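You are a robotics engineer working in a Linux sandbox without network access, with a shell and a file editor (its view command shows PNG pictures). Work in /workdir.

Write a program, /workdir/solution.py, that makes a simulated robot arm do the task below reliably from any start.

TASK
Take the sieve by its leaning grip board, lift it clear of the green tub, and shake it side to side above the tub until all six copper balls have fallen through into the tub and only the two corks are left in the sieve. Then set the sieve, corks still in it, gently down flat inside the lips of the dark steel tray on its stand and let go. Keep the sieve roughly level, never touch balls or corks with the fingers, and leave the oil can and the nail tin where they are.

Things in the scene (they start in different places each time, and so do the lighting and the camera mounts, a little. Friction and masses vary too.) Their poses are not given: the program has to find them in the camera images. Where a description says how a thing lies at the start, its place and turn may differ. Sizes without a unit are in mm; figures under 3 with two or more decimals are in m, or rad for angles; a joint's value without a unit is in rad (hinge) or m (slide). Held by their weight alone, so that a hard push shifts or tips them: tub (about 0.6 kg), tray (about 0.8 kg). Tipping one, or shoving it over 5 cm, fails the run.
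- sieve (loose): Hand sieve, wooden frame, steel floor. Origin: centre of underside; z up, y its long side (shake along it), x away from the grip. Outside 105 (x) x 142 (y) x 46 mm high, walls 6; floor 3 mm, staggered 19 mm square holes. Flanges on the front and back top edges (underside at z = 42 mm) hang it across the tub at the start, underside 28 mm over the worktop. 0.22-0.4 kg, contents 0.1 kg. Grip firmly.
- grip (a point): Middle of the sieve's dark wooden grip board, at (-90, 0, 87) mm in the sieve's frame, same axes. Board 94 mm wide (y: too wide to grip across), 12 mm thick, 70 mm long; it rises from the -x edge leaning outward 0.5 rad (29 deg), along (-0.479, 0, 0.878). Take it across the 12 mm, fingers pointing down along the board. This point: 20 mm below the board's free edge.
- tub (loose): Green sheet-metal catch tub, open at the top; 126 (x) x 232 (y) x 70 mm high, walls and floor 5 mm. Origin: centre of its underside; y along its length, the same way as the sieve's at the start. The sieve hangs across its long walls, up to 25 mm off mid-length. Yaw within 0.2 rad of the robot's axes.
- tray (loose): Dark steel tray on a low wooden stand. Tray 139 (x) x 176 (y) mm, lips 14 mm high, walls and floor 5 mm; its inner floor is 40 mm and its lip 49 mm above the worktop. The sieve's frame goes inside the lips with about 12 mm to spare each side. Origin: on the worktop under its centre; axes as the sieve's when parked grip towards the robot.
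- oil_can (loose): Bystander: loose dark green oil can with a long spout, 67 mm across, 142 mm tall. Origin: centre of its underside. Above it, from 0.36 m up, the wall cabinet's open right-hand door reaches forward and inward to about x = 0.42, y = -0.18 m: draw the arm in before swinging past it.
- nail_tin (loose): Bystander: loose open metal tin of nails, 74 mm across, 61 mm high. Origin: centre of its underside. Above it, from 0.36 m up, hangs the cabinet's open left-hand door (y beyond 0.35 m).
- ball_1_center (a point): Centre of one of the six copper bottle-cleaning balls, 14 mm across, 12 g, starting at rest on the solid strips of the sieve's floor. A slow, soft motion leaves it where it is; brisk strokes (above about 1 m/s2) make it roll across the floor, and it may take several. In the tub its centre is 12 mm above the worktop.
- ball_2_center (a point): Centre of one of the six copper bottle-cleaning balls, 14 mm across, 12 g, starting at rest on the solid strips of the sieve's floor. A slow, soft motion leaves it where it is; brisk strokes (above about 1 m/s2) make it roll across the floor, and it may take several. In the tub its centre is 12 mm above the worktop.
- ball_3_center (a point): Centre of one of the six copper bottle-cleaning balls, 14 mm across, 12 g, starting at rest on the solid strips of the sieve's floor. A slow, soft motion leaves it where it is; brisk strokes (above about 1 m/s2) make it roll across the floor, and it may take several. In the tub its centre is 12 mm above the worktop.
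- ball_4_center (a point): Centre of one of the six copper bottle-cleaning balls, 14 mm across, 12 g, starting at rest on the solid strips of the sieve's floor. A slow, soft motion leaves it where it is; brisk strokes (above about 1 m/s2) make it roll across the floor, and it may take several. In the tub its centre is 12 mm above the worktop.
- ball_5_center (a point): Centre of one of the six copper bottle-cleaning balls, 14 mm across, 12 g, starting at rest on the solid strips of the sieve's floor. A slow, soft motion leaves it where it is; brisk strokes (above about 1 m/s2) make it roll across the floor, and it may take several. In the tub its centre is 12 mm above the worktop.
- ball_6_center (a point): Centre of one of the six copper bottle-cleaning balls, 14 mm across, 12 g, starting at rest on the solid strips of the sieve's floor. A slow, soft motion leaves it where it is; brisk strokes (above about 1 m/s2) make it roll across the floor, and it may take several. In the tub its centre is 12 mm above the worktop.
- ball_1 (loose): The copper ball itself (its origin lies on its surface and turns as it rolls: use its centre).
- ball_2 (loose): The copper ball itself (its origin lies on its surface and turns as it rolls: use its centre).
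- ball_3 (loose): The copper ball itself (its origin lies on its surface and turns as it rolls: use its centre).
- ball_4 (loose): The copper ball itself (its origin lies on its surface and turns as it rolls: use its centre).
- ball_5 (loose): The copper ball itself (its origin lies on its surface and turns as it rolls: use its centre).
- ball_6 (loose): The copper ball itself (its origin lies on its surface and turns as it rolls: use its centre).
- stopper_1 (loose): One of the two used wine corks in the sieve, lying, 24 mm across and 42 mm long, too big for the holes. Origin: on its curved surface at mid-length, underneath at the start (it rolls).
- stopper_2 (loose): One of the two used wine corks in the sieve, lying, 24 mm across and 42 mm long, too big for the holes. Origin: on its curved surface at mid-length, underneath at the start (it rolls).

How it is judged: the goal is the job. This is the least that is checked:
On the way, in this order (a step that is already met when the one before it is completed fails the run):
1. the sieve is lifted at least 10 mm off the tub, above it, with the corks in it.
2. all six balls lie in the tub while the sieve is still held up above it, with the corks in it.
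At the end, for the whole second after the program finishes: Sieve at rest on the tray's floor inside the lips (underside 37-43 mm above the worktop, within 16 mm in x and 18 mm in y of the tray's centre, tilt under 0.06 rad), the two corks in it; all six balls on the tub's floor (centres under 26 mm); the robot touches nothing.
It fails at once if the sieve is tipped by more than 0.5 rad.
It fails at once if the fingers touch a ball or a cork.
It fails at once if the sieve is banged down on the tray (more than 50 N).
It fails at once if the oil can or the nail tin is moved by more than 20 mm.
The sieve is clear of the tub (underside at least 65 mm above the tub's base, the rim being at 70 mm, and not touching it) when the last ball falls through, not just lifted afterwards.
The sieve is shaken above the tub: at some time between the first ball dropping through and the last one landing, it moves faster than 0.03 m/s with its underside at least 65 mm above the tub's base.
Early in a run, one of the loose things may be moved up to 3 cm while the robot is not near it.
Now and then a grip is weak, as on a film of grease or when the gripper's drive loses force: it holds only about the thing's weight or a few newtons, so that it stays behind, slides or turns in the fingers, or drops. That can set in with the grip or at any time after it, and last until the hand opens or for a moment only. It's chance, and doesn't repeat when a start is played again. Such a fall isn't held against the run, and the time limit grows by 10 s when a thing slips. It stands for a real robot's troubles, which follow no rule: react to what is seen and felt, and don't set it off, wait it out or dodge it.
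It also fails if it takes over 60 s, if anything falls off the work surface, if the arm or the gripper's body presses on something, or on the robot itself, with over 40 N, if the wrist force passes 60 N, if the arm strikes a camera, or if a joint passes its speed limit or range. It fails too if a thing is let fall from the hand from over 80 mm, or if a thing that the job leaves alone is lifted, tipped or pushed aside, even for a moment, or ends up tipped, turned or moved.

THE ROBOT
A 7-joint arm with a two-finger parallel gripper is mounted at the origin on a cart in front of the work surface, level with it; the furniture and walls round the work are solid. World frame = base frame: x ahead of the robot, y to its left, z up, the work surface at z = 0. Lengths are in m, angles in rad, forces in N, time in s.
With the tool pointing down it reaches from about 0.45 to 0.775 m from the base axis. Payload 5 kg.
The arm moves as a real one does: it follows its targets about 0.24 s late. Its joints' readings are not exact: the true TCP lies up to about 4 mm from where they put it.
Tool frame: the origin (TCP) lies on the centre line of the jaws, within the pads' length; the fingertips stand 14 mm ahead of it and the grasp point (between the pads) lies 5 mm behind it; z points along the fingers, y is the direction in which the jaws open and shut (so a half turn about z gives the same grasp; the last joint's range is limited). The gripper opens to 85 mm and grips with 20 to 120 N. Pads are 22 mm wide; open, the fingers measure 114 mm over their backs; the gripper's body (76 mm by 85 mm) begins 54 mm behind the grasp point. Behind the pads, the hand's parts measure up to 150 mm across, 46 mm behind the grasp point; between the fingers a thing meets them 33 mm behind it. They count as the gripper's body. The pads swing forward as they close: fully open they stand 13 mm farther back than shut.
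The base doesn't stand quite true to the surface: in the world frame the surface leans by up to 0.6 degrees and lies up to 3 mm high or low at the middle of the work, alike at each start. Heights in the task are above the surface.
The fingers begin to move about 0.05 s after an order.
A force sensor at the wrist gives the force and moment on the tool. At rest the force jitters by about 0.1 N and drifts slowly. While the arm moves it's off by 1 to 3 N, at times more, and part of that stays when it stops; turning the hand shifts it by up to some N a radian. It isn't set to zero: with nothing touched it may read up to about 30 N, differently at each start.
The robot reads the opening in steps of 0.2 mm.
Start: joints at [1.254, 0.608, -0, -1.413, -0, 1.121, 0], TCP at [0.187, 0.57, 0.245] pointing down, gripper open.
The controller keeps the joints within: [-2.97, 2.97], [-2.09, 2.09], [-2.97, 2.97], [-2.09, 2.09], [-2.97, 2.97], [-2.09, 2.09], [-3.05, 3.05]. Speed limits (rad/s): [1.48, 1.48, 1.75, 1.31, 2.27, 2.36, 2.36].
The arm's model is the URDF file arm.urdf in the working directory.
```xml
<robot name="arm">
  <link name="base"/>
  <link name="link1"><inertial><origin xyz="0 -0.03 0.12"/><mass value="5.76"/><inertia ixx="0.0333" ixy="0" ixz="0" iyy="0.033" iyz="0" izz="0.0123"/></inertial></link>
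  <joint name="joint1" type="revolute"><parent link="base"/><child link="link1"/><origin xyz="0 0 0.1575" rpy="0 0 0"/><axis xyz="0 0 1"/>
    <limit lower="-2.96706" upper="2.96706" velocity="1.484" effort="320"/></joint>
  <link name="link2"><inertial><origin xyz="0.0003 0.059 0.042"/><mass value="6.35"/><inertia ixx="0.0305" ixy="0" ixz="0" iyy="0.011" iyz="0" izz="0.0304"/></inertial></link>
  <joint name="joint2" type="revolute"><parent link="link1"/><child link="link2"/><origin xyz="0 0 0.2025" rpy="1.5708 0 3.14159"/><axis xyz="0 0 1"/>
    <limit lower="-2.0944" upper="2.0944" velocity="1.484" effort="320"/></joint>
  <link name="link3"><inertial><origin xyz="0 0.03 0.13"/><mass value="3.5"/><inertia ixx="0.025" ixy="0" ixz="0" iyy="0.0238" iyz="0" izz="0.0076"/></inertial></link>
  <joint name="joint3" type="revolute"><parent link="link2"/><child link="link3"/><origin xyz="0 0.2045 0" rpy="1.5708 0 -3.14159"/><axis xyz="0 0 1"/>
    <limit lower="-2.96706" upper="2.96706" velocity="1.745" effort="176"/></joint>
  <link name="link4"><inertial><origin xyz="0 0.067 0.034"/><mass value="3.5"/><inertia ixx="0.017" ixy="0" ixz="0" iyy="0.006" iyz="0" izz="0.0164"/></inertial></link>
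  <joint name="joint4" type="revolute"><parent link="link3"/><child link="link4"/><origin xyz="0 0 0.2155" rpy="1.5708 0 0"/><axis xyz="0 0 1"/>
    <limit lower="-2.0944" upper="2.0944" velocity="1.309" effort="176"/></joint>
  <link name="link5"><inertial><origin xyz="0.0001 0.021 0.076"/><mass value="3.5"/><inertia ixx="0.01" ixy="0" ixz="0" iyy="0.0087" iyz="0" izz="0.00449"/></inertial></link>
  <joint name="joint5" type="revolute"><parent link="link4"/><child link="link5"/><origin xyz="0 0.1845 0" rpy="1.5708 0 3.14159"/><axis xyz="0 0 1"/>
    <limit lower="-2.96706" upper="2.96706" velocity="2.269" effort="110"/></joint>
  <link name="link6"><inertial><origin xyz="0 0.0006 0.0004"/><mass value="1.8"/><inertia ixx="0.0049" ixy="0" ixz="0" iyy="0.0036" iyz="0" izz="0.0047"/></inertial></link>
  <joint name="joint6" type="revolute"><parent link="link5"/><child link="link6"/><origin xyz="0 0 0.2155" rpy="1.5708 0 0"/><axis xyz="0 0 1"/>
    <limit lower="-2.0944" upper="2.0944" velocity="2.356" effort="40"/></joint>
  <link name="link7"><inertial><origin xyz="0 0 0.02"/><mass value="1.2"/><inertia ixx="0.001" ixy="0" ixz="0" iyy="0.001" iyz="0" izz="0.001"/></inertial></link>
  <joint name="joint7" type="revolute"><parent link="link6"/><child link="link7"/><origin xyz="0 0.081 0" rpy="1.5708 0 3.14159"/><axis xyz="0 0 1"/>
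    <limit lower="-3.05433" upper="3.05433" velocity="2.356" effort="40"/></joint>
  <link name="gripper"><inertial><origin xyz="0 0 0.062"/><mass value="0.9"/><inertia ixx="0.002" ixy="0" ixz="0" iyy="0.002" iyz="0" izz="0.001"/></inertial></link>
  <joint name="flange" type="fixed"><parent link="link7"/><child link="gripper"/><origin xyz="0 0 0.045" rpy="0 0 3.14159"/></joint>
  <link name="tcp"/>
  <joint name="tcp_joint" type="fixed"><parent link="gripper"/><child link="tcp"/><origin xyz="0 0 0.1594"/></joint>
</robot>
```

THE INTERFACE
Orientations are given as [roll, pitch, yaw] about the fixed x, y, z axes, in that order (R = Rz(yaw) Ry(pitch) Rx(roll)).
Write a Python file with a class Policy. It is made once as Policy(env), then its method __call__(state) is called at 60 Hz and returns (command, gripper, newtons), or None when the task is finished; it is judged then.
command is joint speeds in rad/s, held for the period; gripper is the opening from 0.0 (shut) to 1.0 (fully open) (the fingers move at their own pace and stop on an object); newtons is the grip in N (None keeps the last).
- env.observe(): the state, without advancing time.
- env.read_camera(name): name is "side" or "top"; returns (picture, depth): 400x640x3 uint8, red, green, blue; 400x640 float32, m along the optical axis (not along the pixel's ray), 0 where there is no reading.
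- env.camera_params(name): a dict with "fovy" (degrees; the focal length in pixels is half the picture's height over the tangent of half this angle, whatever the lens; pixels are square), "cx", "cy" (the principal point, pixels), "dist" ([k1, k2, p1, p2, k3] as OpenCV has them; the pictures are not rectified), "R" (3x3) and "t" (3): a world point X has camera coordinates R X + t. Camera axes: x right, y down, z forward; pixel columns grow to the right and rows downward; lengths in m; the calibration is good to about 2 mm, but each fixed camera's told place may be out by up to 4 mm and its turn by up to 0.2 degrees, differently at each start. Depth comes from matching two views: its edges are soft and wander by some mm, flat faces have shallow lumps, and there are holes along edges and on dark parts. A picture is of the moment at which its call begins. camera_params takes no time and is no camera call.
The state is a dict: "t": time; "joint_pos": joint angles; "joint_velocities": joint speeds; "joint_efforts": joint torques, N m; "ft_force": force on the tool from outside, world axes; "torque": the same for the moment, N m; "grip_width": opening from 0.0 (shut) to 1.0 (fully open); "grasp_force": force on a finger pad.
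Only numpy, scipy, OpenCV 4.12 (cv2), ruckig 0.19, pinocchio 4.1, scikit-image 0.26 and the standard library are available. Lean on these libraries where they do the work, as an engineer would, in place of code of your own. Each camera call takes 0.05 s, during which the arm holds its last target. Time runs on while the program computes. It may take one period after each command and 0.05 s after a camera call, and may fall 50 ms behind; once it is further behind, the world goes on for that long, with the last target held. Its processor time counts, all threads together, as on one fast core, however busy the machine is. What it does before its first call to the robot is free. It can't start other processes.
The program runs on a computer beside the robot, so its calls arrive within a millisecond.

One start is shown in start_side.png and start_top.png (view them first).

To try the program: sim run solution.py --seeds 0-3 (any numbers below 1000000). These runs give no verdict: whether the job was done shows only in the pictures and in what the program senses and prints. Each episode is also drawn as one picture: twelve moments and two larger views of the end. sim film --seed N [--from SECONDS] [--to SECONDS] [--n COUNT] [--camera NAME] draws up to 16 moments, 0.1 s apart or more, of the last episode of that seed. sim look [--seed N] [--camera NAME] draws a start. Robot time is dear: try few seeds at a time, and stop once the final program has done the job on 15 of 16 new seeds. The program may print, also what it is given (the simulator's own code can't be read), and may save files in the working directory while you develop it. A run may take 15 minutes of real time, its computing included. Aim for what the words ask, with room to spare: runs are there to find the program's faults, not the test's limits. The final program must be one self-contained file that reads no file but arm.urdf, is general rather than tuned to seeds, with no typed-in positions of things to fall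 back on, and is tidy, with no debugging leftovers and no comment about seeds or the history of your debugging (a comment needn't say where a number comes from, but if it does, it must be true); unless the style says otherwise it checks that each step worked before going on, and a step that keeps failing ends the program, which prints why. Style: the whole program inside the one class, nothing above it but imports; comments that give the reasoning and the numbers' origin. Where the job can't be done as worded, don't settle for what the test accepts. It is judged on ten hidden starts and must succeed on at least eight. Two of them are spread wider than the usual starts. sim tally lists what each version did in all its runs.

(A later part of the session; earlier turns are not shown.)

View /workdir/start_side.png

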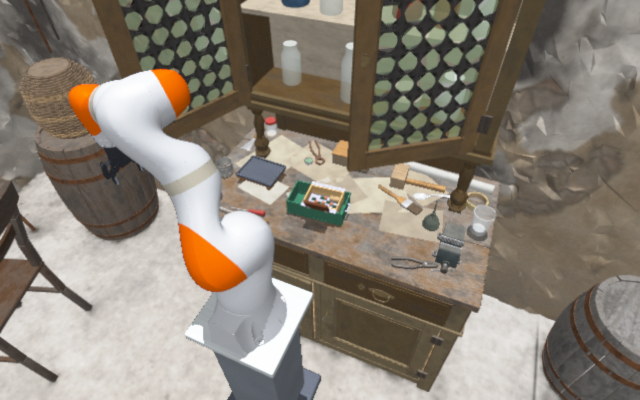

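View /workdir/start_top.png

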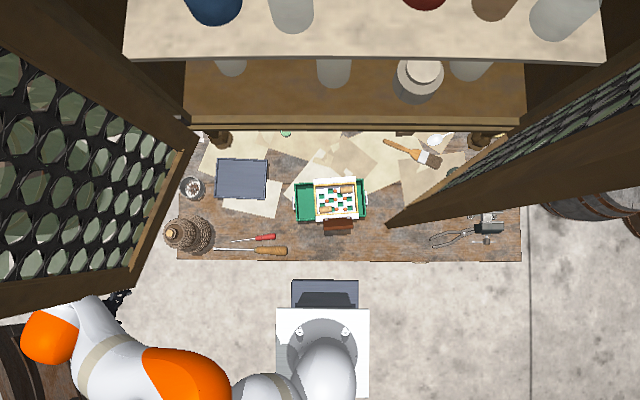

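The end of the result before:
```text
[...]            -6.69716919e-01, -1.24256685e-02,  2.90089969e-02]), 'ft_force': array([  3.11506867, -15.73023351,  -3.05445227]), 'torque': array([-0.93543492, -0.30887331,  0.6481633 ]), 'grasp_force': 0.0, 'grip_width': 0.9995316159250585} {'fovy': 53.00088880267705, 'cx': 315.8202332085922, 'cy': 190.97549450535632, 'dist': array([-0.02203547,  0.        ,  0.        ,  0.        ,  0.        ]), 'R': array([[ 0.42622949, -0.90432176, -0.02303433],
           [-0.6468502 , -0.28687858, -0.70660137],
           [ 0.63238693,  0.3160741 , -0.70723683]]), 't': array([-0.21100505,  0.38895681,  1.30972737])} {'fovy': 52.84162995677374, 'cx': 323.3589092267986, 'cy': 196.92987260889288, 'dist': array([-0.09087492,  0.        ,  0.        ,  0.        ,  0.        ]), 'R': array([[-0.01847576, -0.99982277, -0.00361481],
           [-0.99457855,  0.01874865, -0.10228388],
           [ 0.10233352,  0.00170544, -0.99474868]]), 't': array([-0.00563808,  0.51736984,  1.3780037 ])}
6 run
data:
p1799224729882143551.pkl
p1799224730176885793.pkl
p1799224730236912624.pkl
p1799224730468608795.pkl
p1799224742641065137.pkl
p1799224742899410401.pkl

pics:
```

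```bash
cd /workdir; cat > v.py <<'E'
import numpy as np, pickle, glob, cv2
def cloud(dep,p):
    f=200/np.tan(np.radians(p['fovy'])/2)
    K=np.array([[f,0,p['cx']],[0,f,p['cy']],[0,0,1]])
    u,v=np.meshgrid(np.arange(640.),np.arange(400.))
    n=cv2.undistortPoints(np.stack([u,v],-1).reshape(-1,1,2),K,p['dist']).reshape(400,640,2)
    X=np.dstack([n,np.ones((400,640))])*dep[...,None]
    return (X-p['t'])@p['R']
def load(): return [pickle.load(open(f,'rb')) for f in sorted(glob.glob('data/p*.pkl'))]
if __name__=='__main__':
  D=load()
  for c,(x0,x1,y0,y1) in (('top',(190,410,135,255)),('side',(200,420,130,250))):
    rows=[]
    for d in D[:4]:
        im,dep=d[c][0]; P=cloud(dep,d[c+'_p'])
        h=cv2.applyColorMap(np.clip((P[...,2]+.01)/.13*255,0,255).astype(np.uint8),cv2.COLORMAP_TURBO); h[dep==0]=0
        rows.append(np.hstack([im[y0:y1,x0:x1,::-1],h[y0:y1,x0:x1]]))
    cv2.imwrite(f'z_{c}.png',cv2.resize(np.vstack(rows),None,fx=4,fy=4,interpolation=cv2.INTER_NEAREST))
  for d in D:
    for c in('top','side'):
        p=d[c+'_p']; a=np.array([x[1] for x in d[c]]); ok=(a>0).all(0)
        print(c,-p['R'].T@p['t'],np.median(a.std(0)[ok]),np.array([x[0] for x in d[c]]).std(0).mean())
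E
python3 v.py
```

View /workdir/z_top.png

View /workdir/z_side.png

```text
top [ 0.39773878 -0.01658094  1.39665658] 0.0025346242 0.5606521554519687
side [-0.49870051 -0.48329125  1.21160985] 0.0040139654 0.5637956464370812
top [ 0.38239123 -0.02329763  1.42333141] 0.0026104818 0.5463947736315516
side [-0.49420133 -0.48954648  1.20628558] 0.0039499444 0.5359281295911845
top [ 0.39785066 -0.02382205  1.41858956] 0.0024894855 0.5474339359810907
side [-0.51661306 -0.49287615  1.20272665] 0.0040330393 0.5943095943863518
top [ 0.39550372 -0.00515172  1.39962736] 0.0024343524 0.5374990617849906
side [-0.51634215 -0.48836292  1.18870729] 0.003978728 0.574799948712905
top [ 0.37344481 -0.01768717  1.42366558] 0.0025984163 0.5762141627036232
side [-0.48672111 -0.49320398  1.19626448] 0.0039429422 0.5804201477553964
top [ 0.39950598 -0.01806969  1.3941112 ] 0.0024391848 0.5515280271926051
side [-0.50958826 -0.48133526  1.2121817 ] 0.0038991552 0.5972034636520613
```

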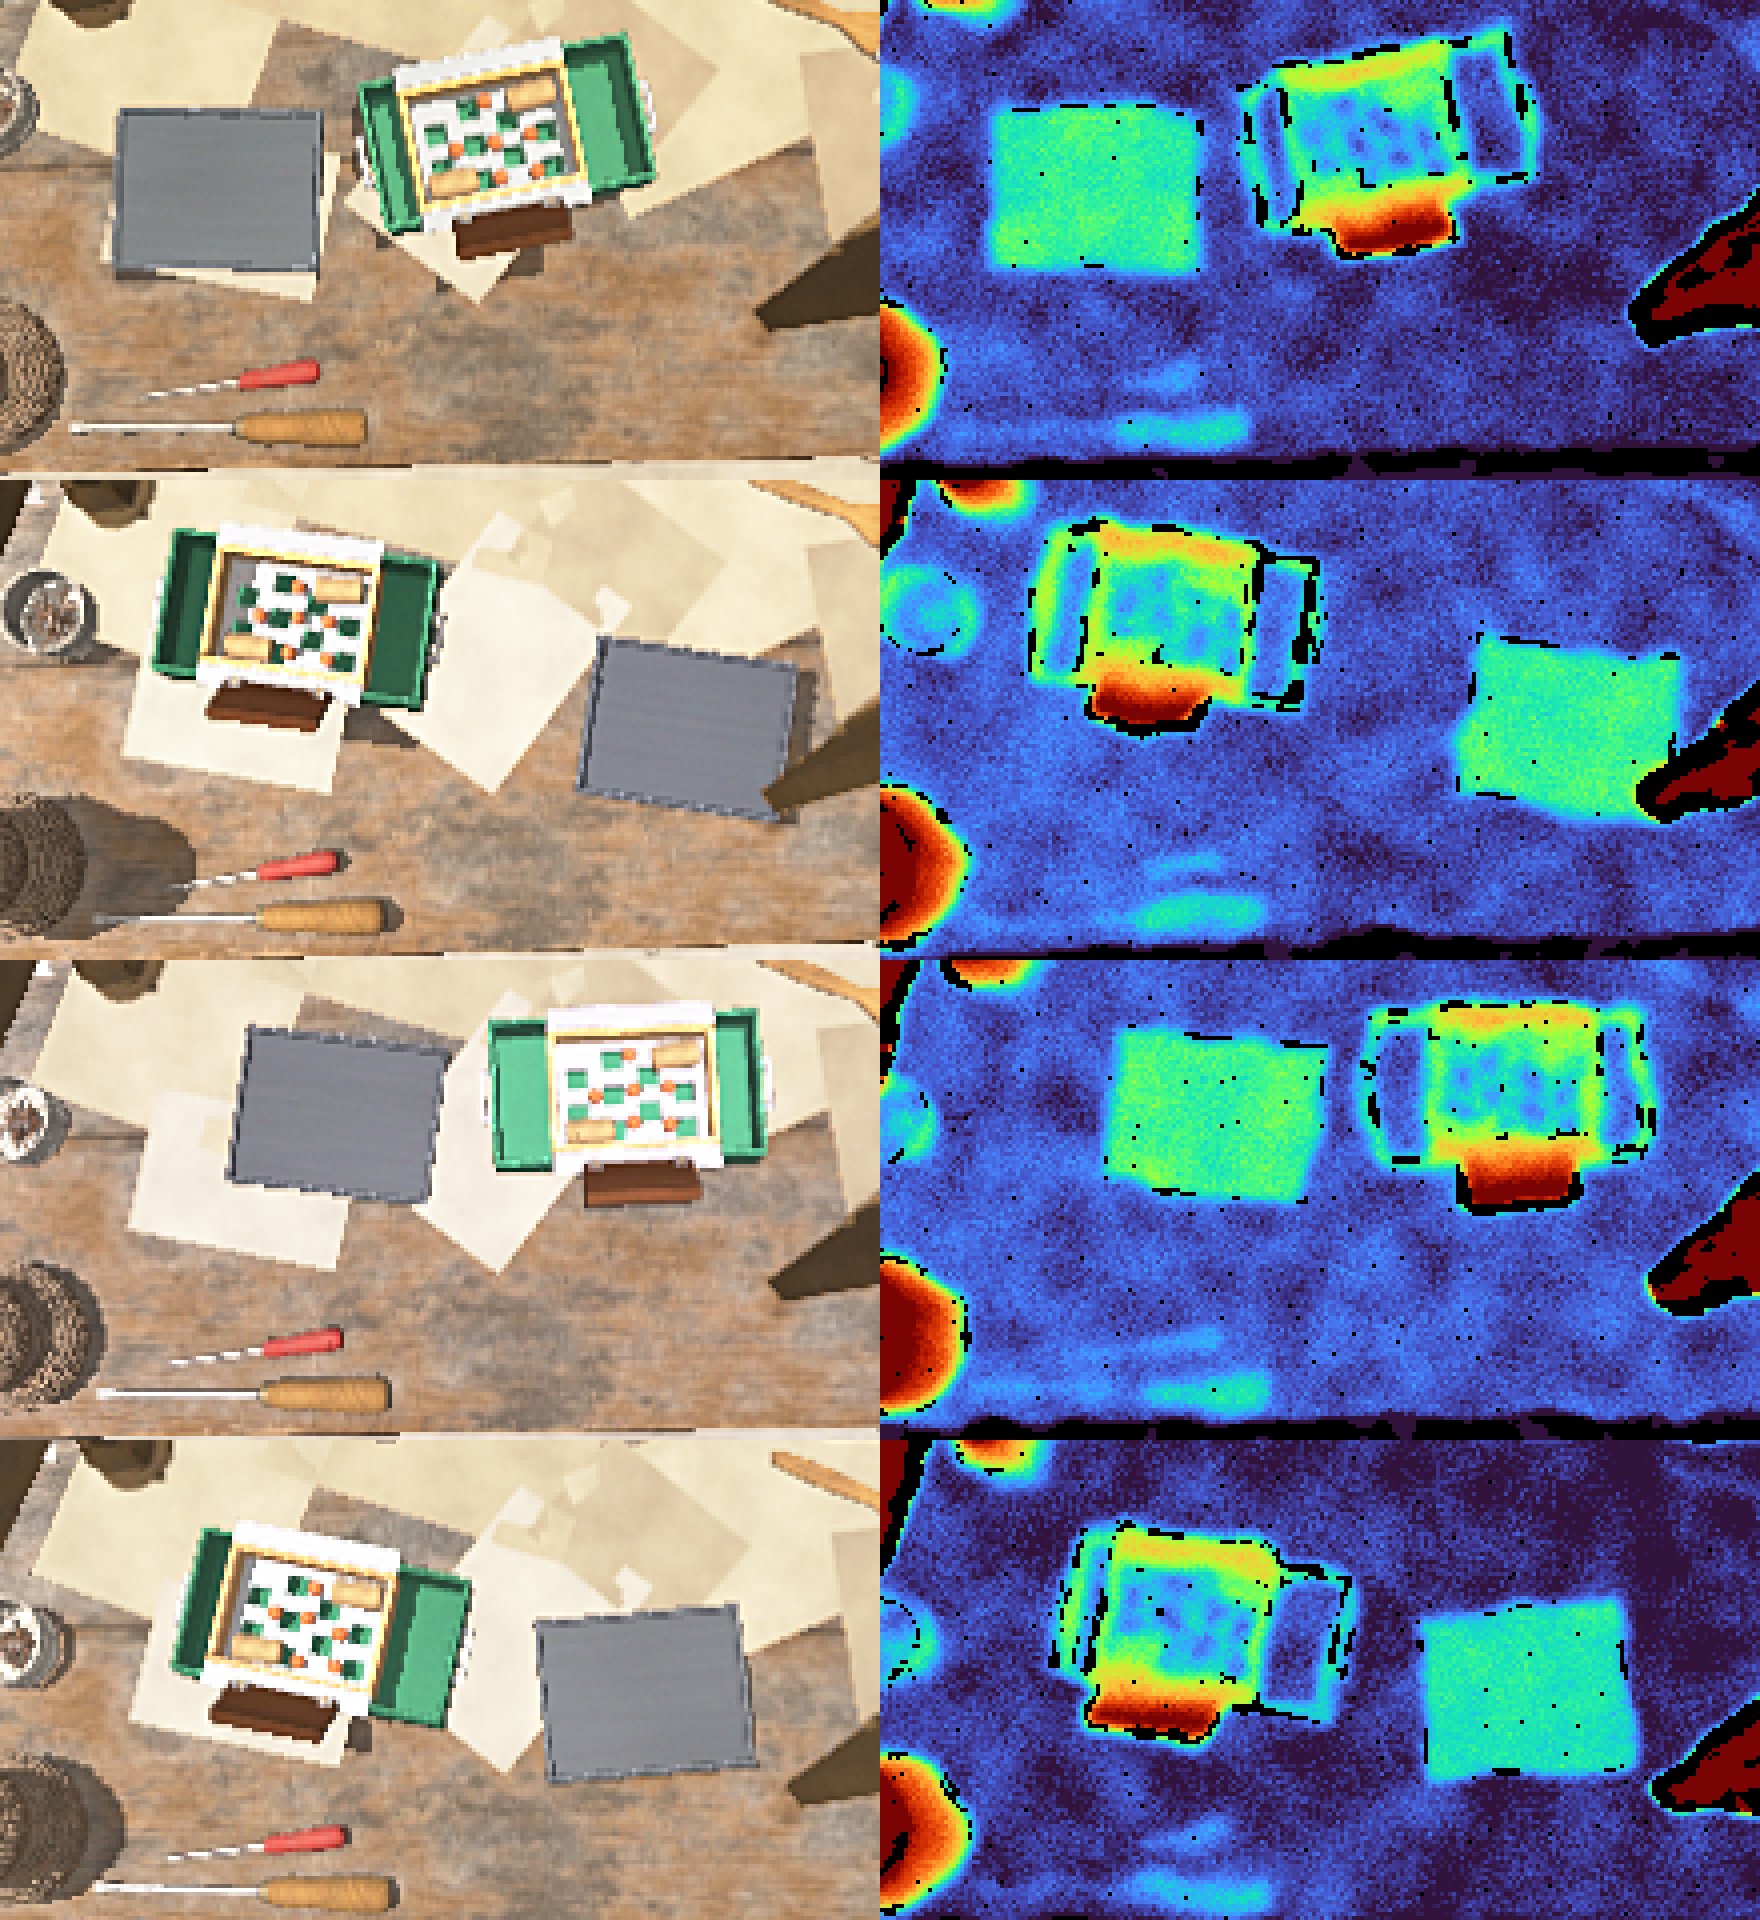

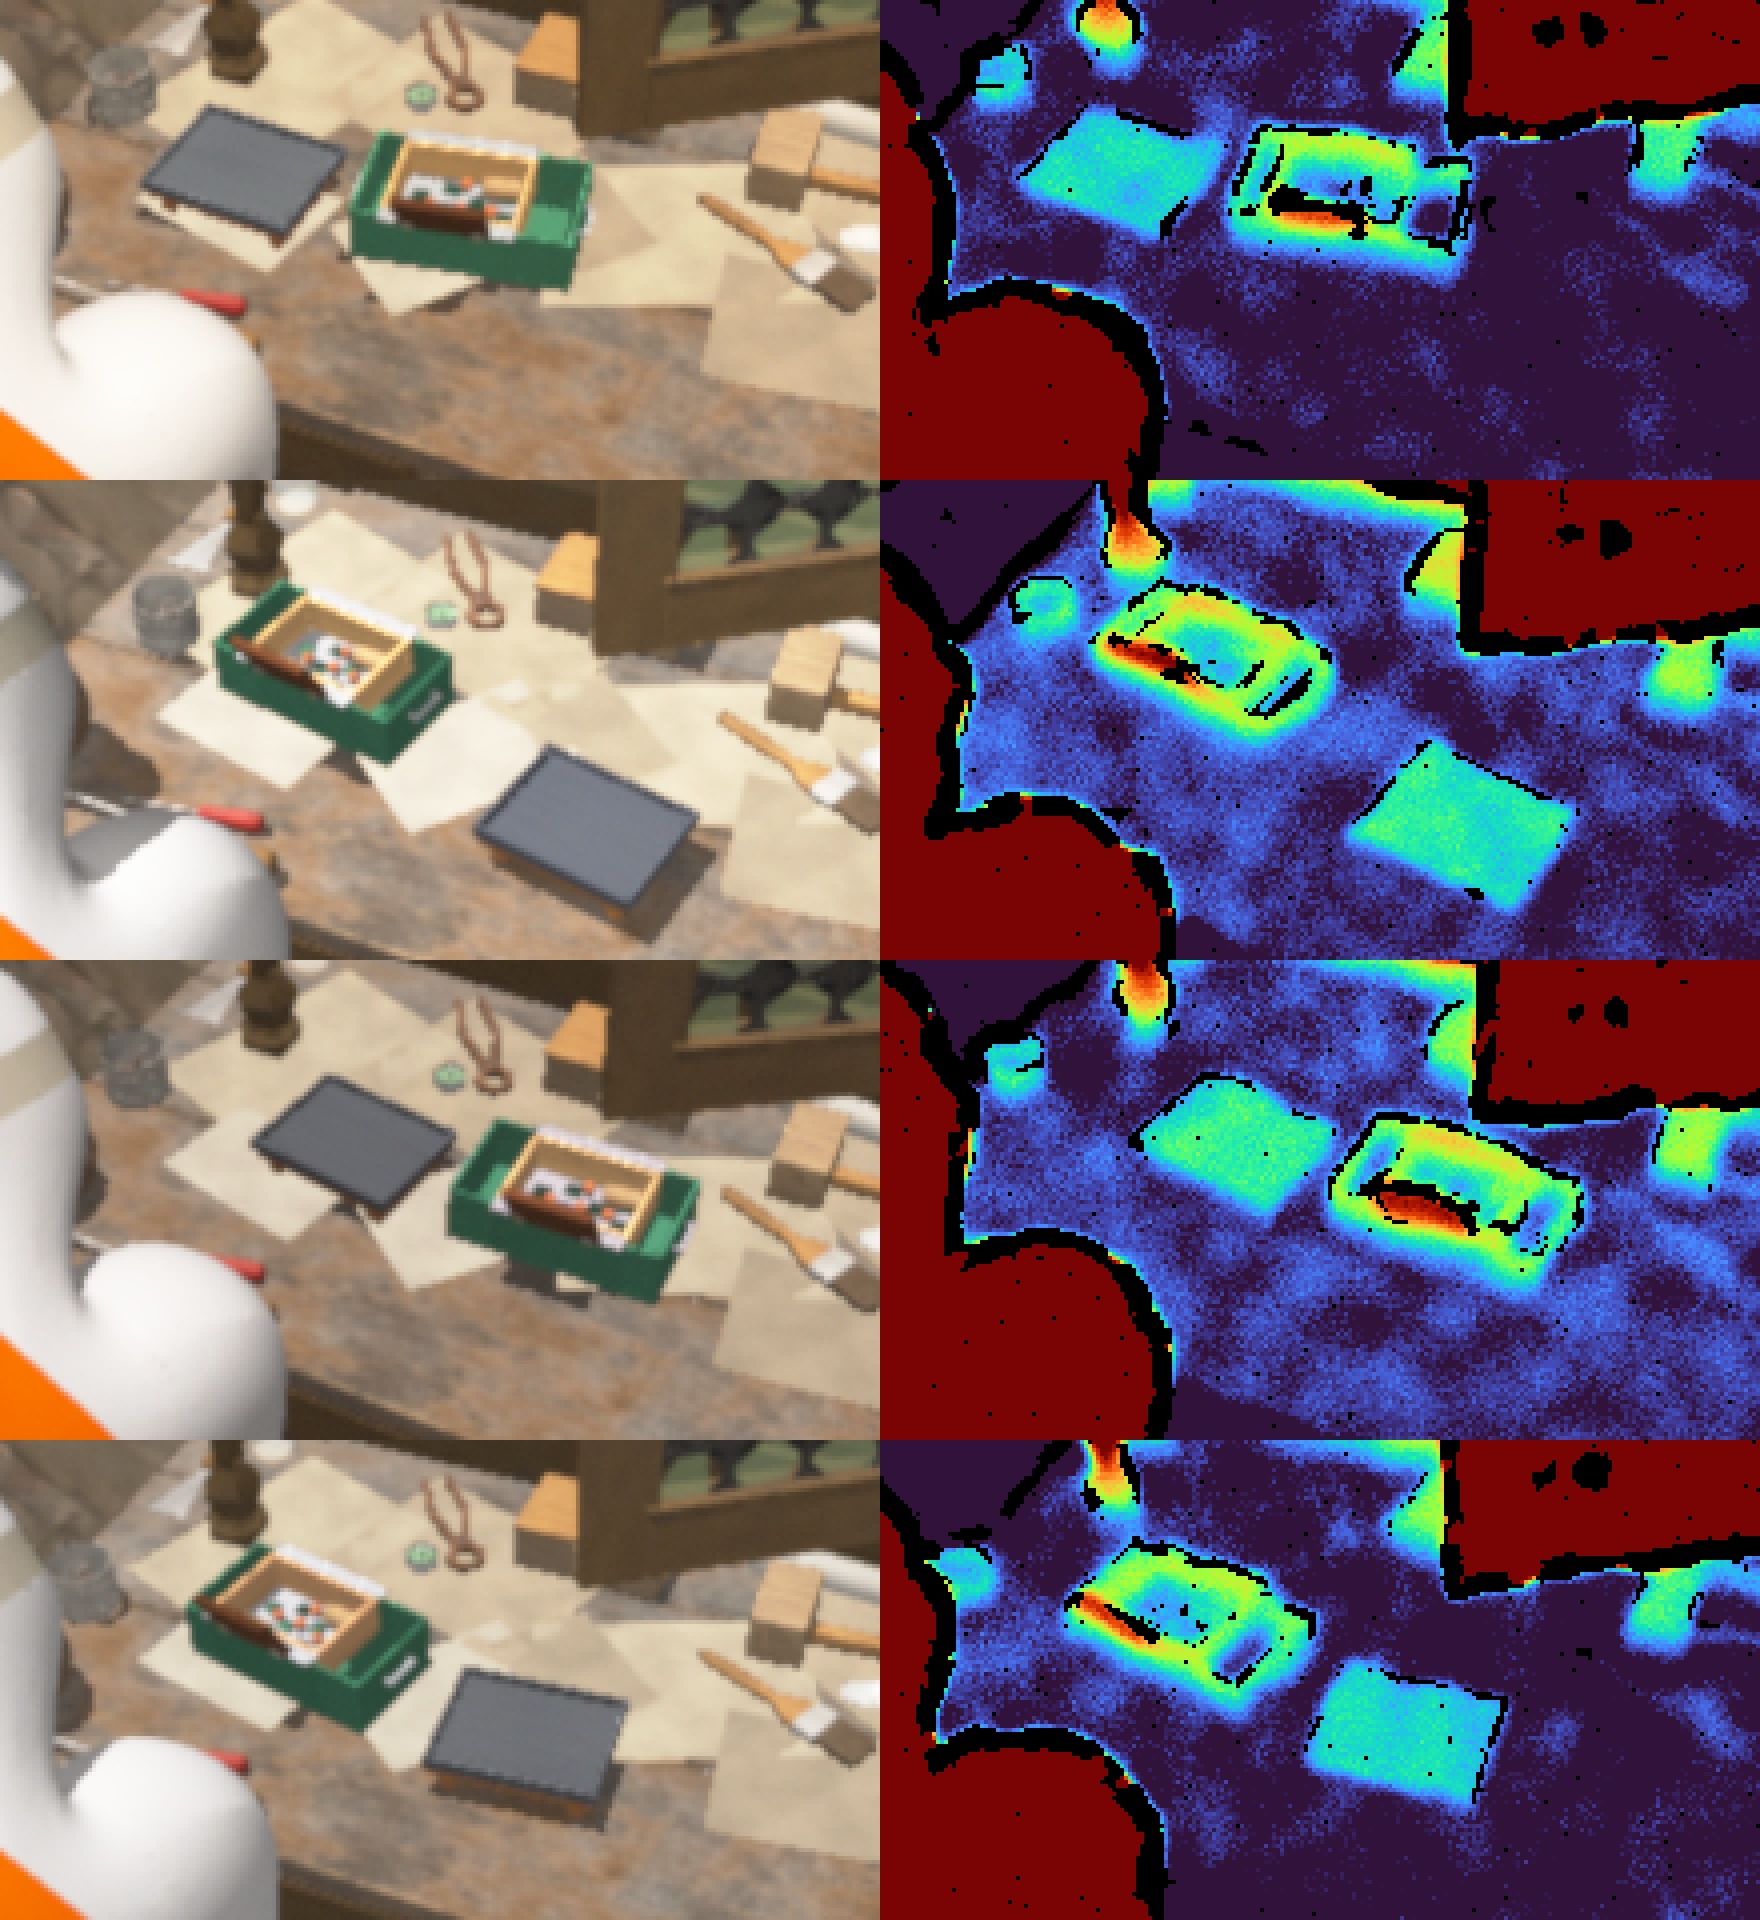

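```bash
cd /workdir; cat > v2.py <<'E'
from v import *
D=load()
S=900
def px(x,y): return ((0.8-y)*S).astype(int),((1.1-x)*S).astype(int)
outs=[]
for lo,hi in((0.02,0.33),(0.33,0.9)):
  img=np.zeros((int(1.1*S),int(1.6*S),3),np.uint8)
  for d in D:
   for c in('top','side'):
    P=cloud(d[c][0][1],d[c+'_p'])[d[c][0][1]>0]
    P=P[(P[:,2]>lo)&(P[:,2]<hi)]; u,v=px(P[:,0],P[:,1]); ok=(u>=0)&(v>=0)&(u<img.shape[1])&(v<img.shape[0])
    col=cv2.applyColorMap(((P[:,2]-lo)/(hi-lo)*255).astype(np.uint8)[:,None],cv2.COLORMAP_TURBO)[:,0]
    img[v[ok],u[ok]]=col[ok]
  for g in np.arange(-.7,1.1,.1):
    u,v=px(np.array(g),np.array(g)); cv2.line(img,(int(u),0),(int(u),2000),(70,70,70)); cv2.line(img,(0,int(v)),(2000,int(v)),(70,70,70))
    cv2.putText(img,f'{g:.1f}',(int(u),12),0,.45,(255,255,255)); cv2.putText(img,f'{g:.1f}',(0,int(v)),0,.45,(255,255,255))
  outs.append(img)
cv2.imwrite('z1.png',np.vstack(outs))
def proj(X,p):
    f=200/np.tan(np.radians(p['fovy'])/2); c=X@p['R'].T+p['t']; n=c[...,:2]/c[...,2:]; n=n*(1+p['dist'][0]*(n**2).sum(-1,keepdims=True))
    return n*f+[p['cx'],p['cy']]
rows=[]
for d in D:
    im=np.mean([x[0] for x in d['top']],0).astype(np.uint8); P=cloud(d['top'][0][1],d['top_p'])
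    g=(im[...,1].astype(int)-im[...,0]>25)&(abs(P[...,2]-.04)<.05)&(P[...,0]<.72)&(abs(P[...,1])<.4); c=(P[g].min(0)+P[g].max(0))/2; print(c)
    y,x=np.meshgrid(c[1]+np.linspace(.15,-.15,750),c[0]+np.linspace(.13,-.13,650))
    uv=proj(np.dstack([x,y,x*0+.072]),d['top_p']).astype(np.float32)
    rows.append(cv2.remap(im,uv[...,0],uv[...,1],cv2.INTER_CUBIC)[...,::-1])
cv2.imwrite('z2.png',np.vstack([np.hstack(rows[i:i+2]) for i in(0,2,4)]))
E
python3 v2.py
```

View /workdir/z1.png

View /workdir/z2.png

```text
[0.59323095 0.00222429 0.02682164]
[0.61351706 0.19463718 0.03292146]
[ 0.61001779 -0.0928838   0.02363914]
[0.58113768 0.18870428 0.02287537]
[0.52099001 0.0338078  0.01873854]
[0.56210159 0.27032044 0.02669111]
```

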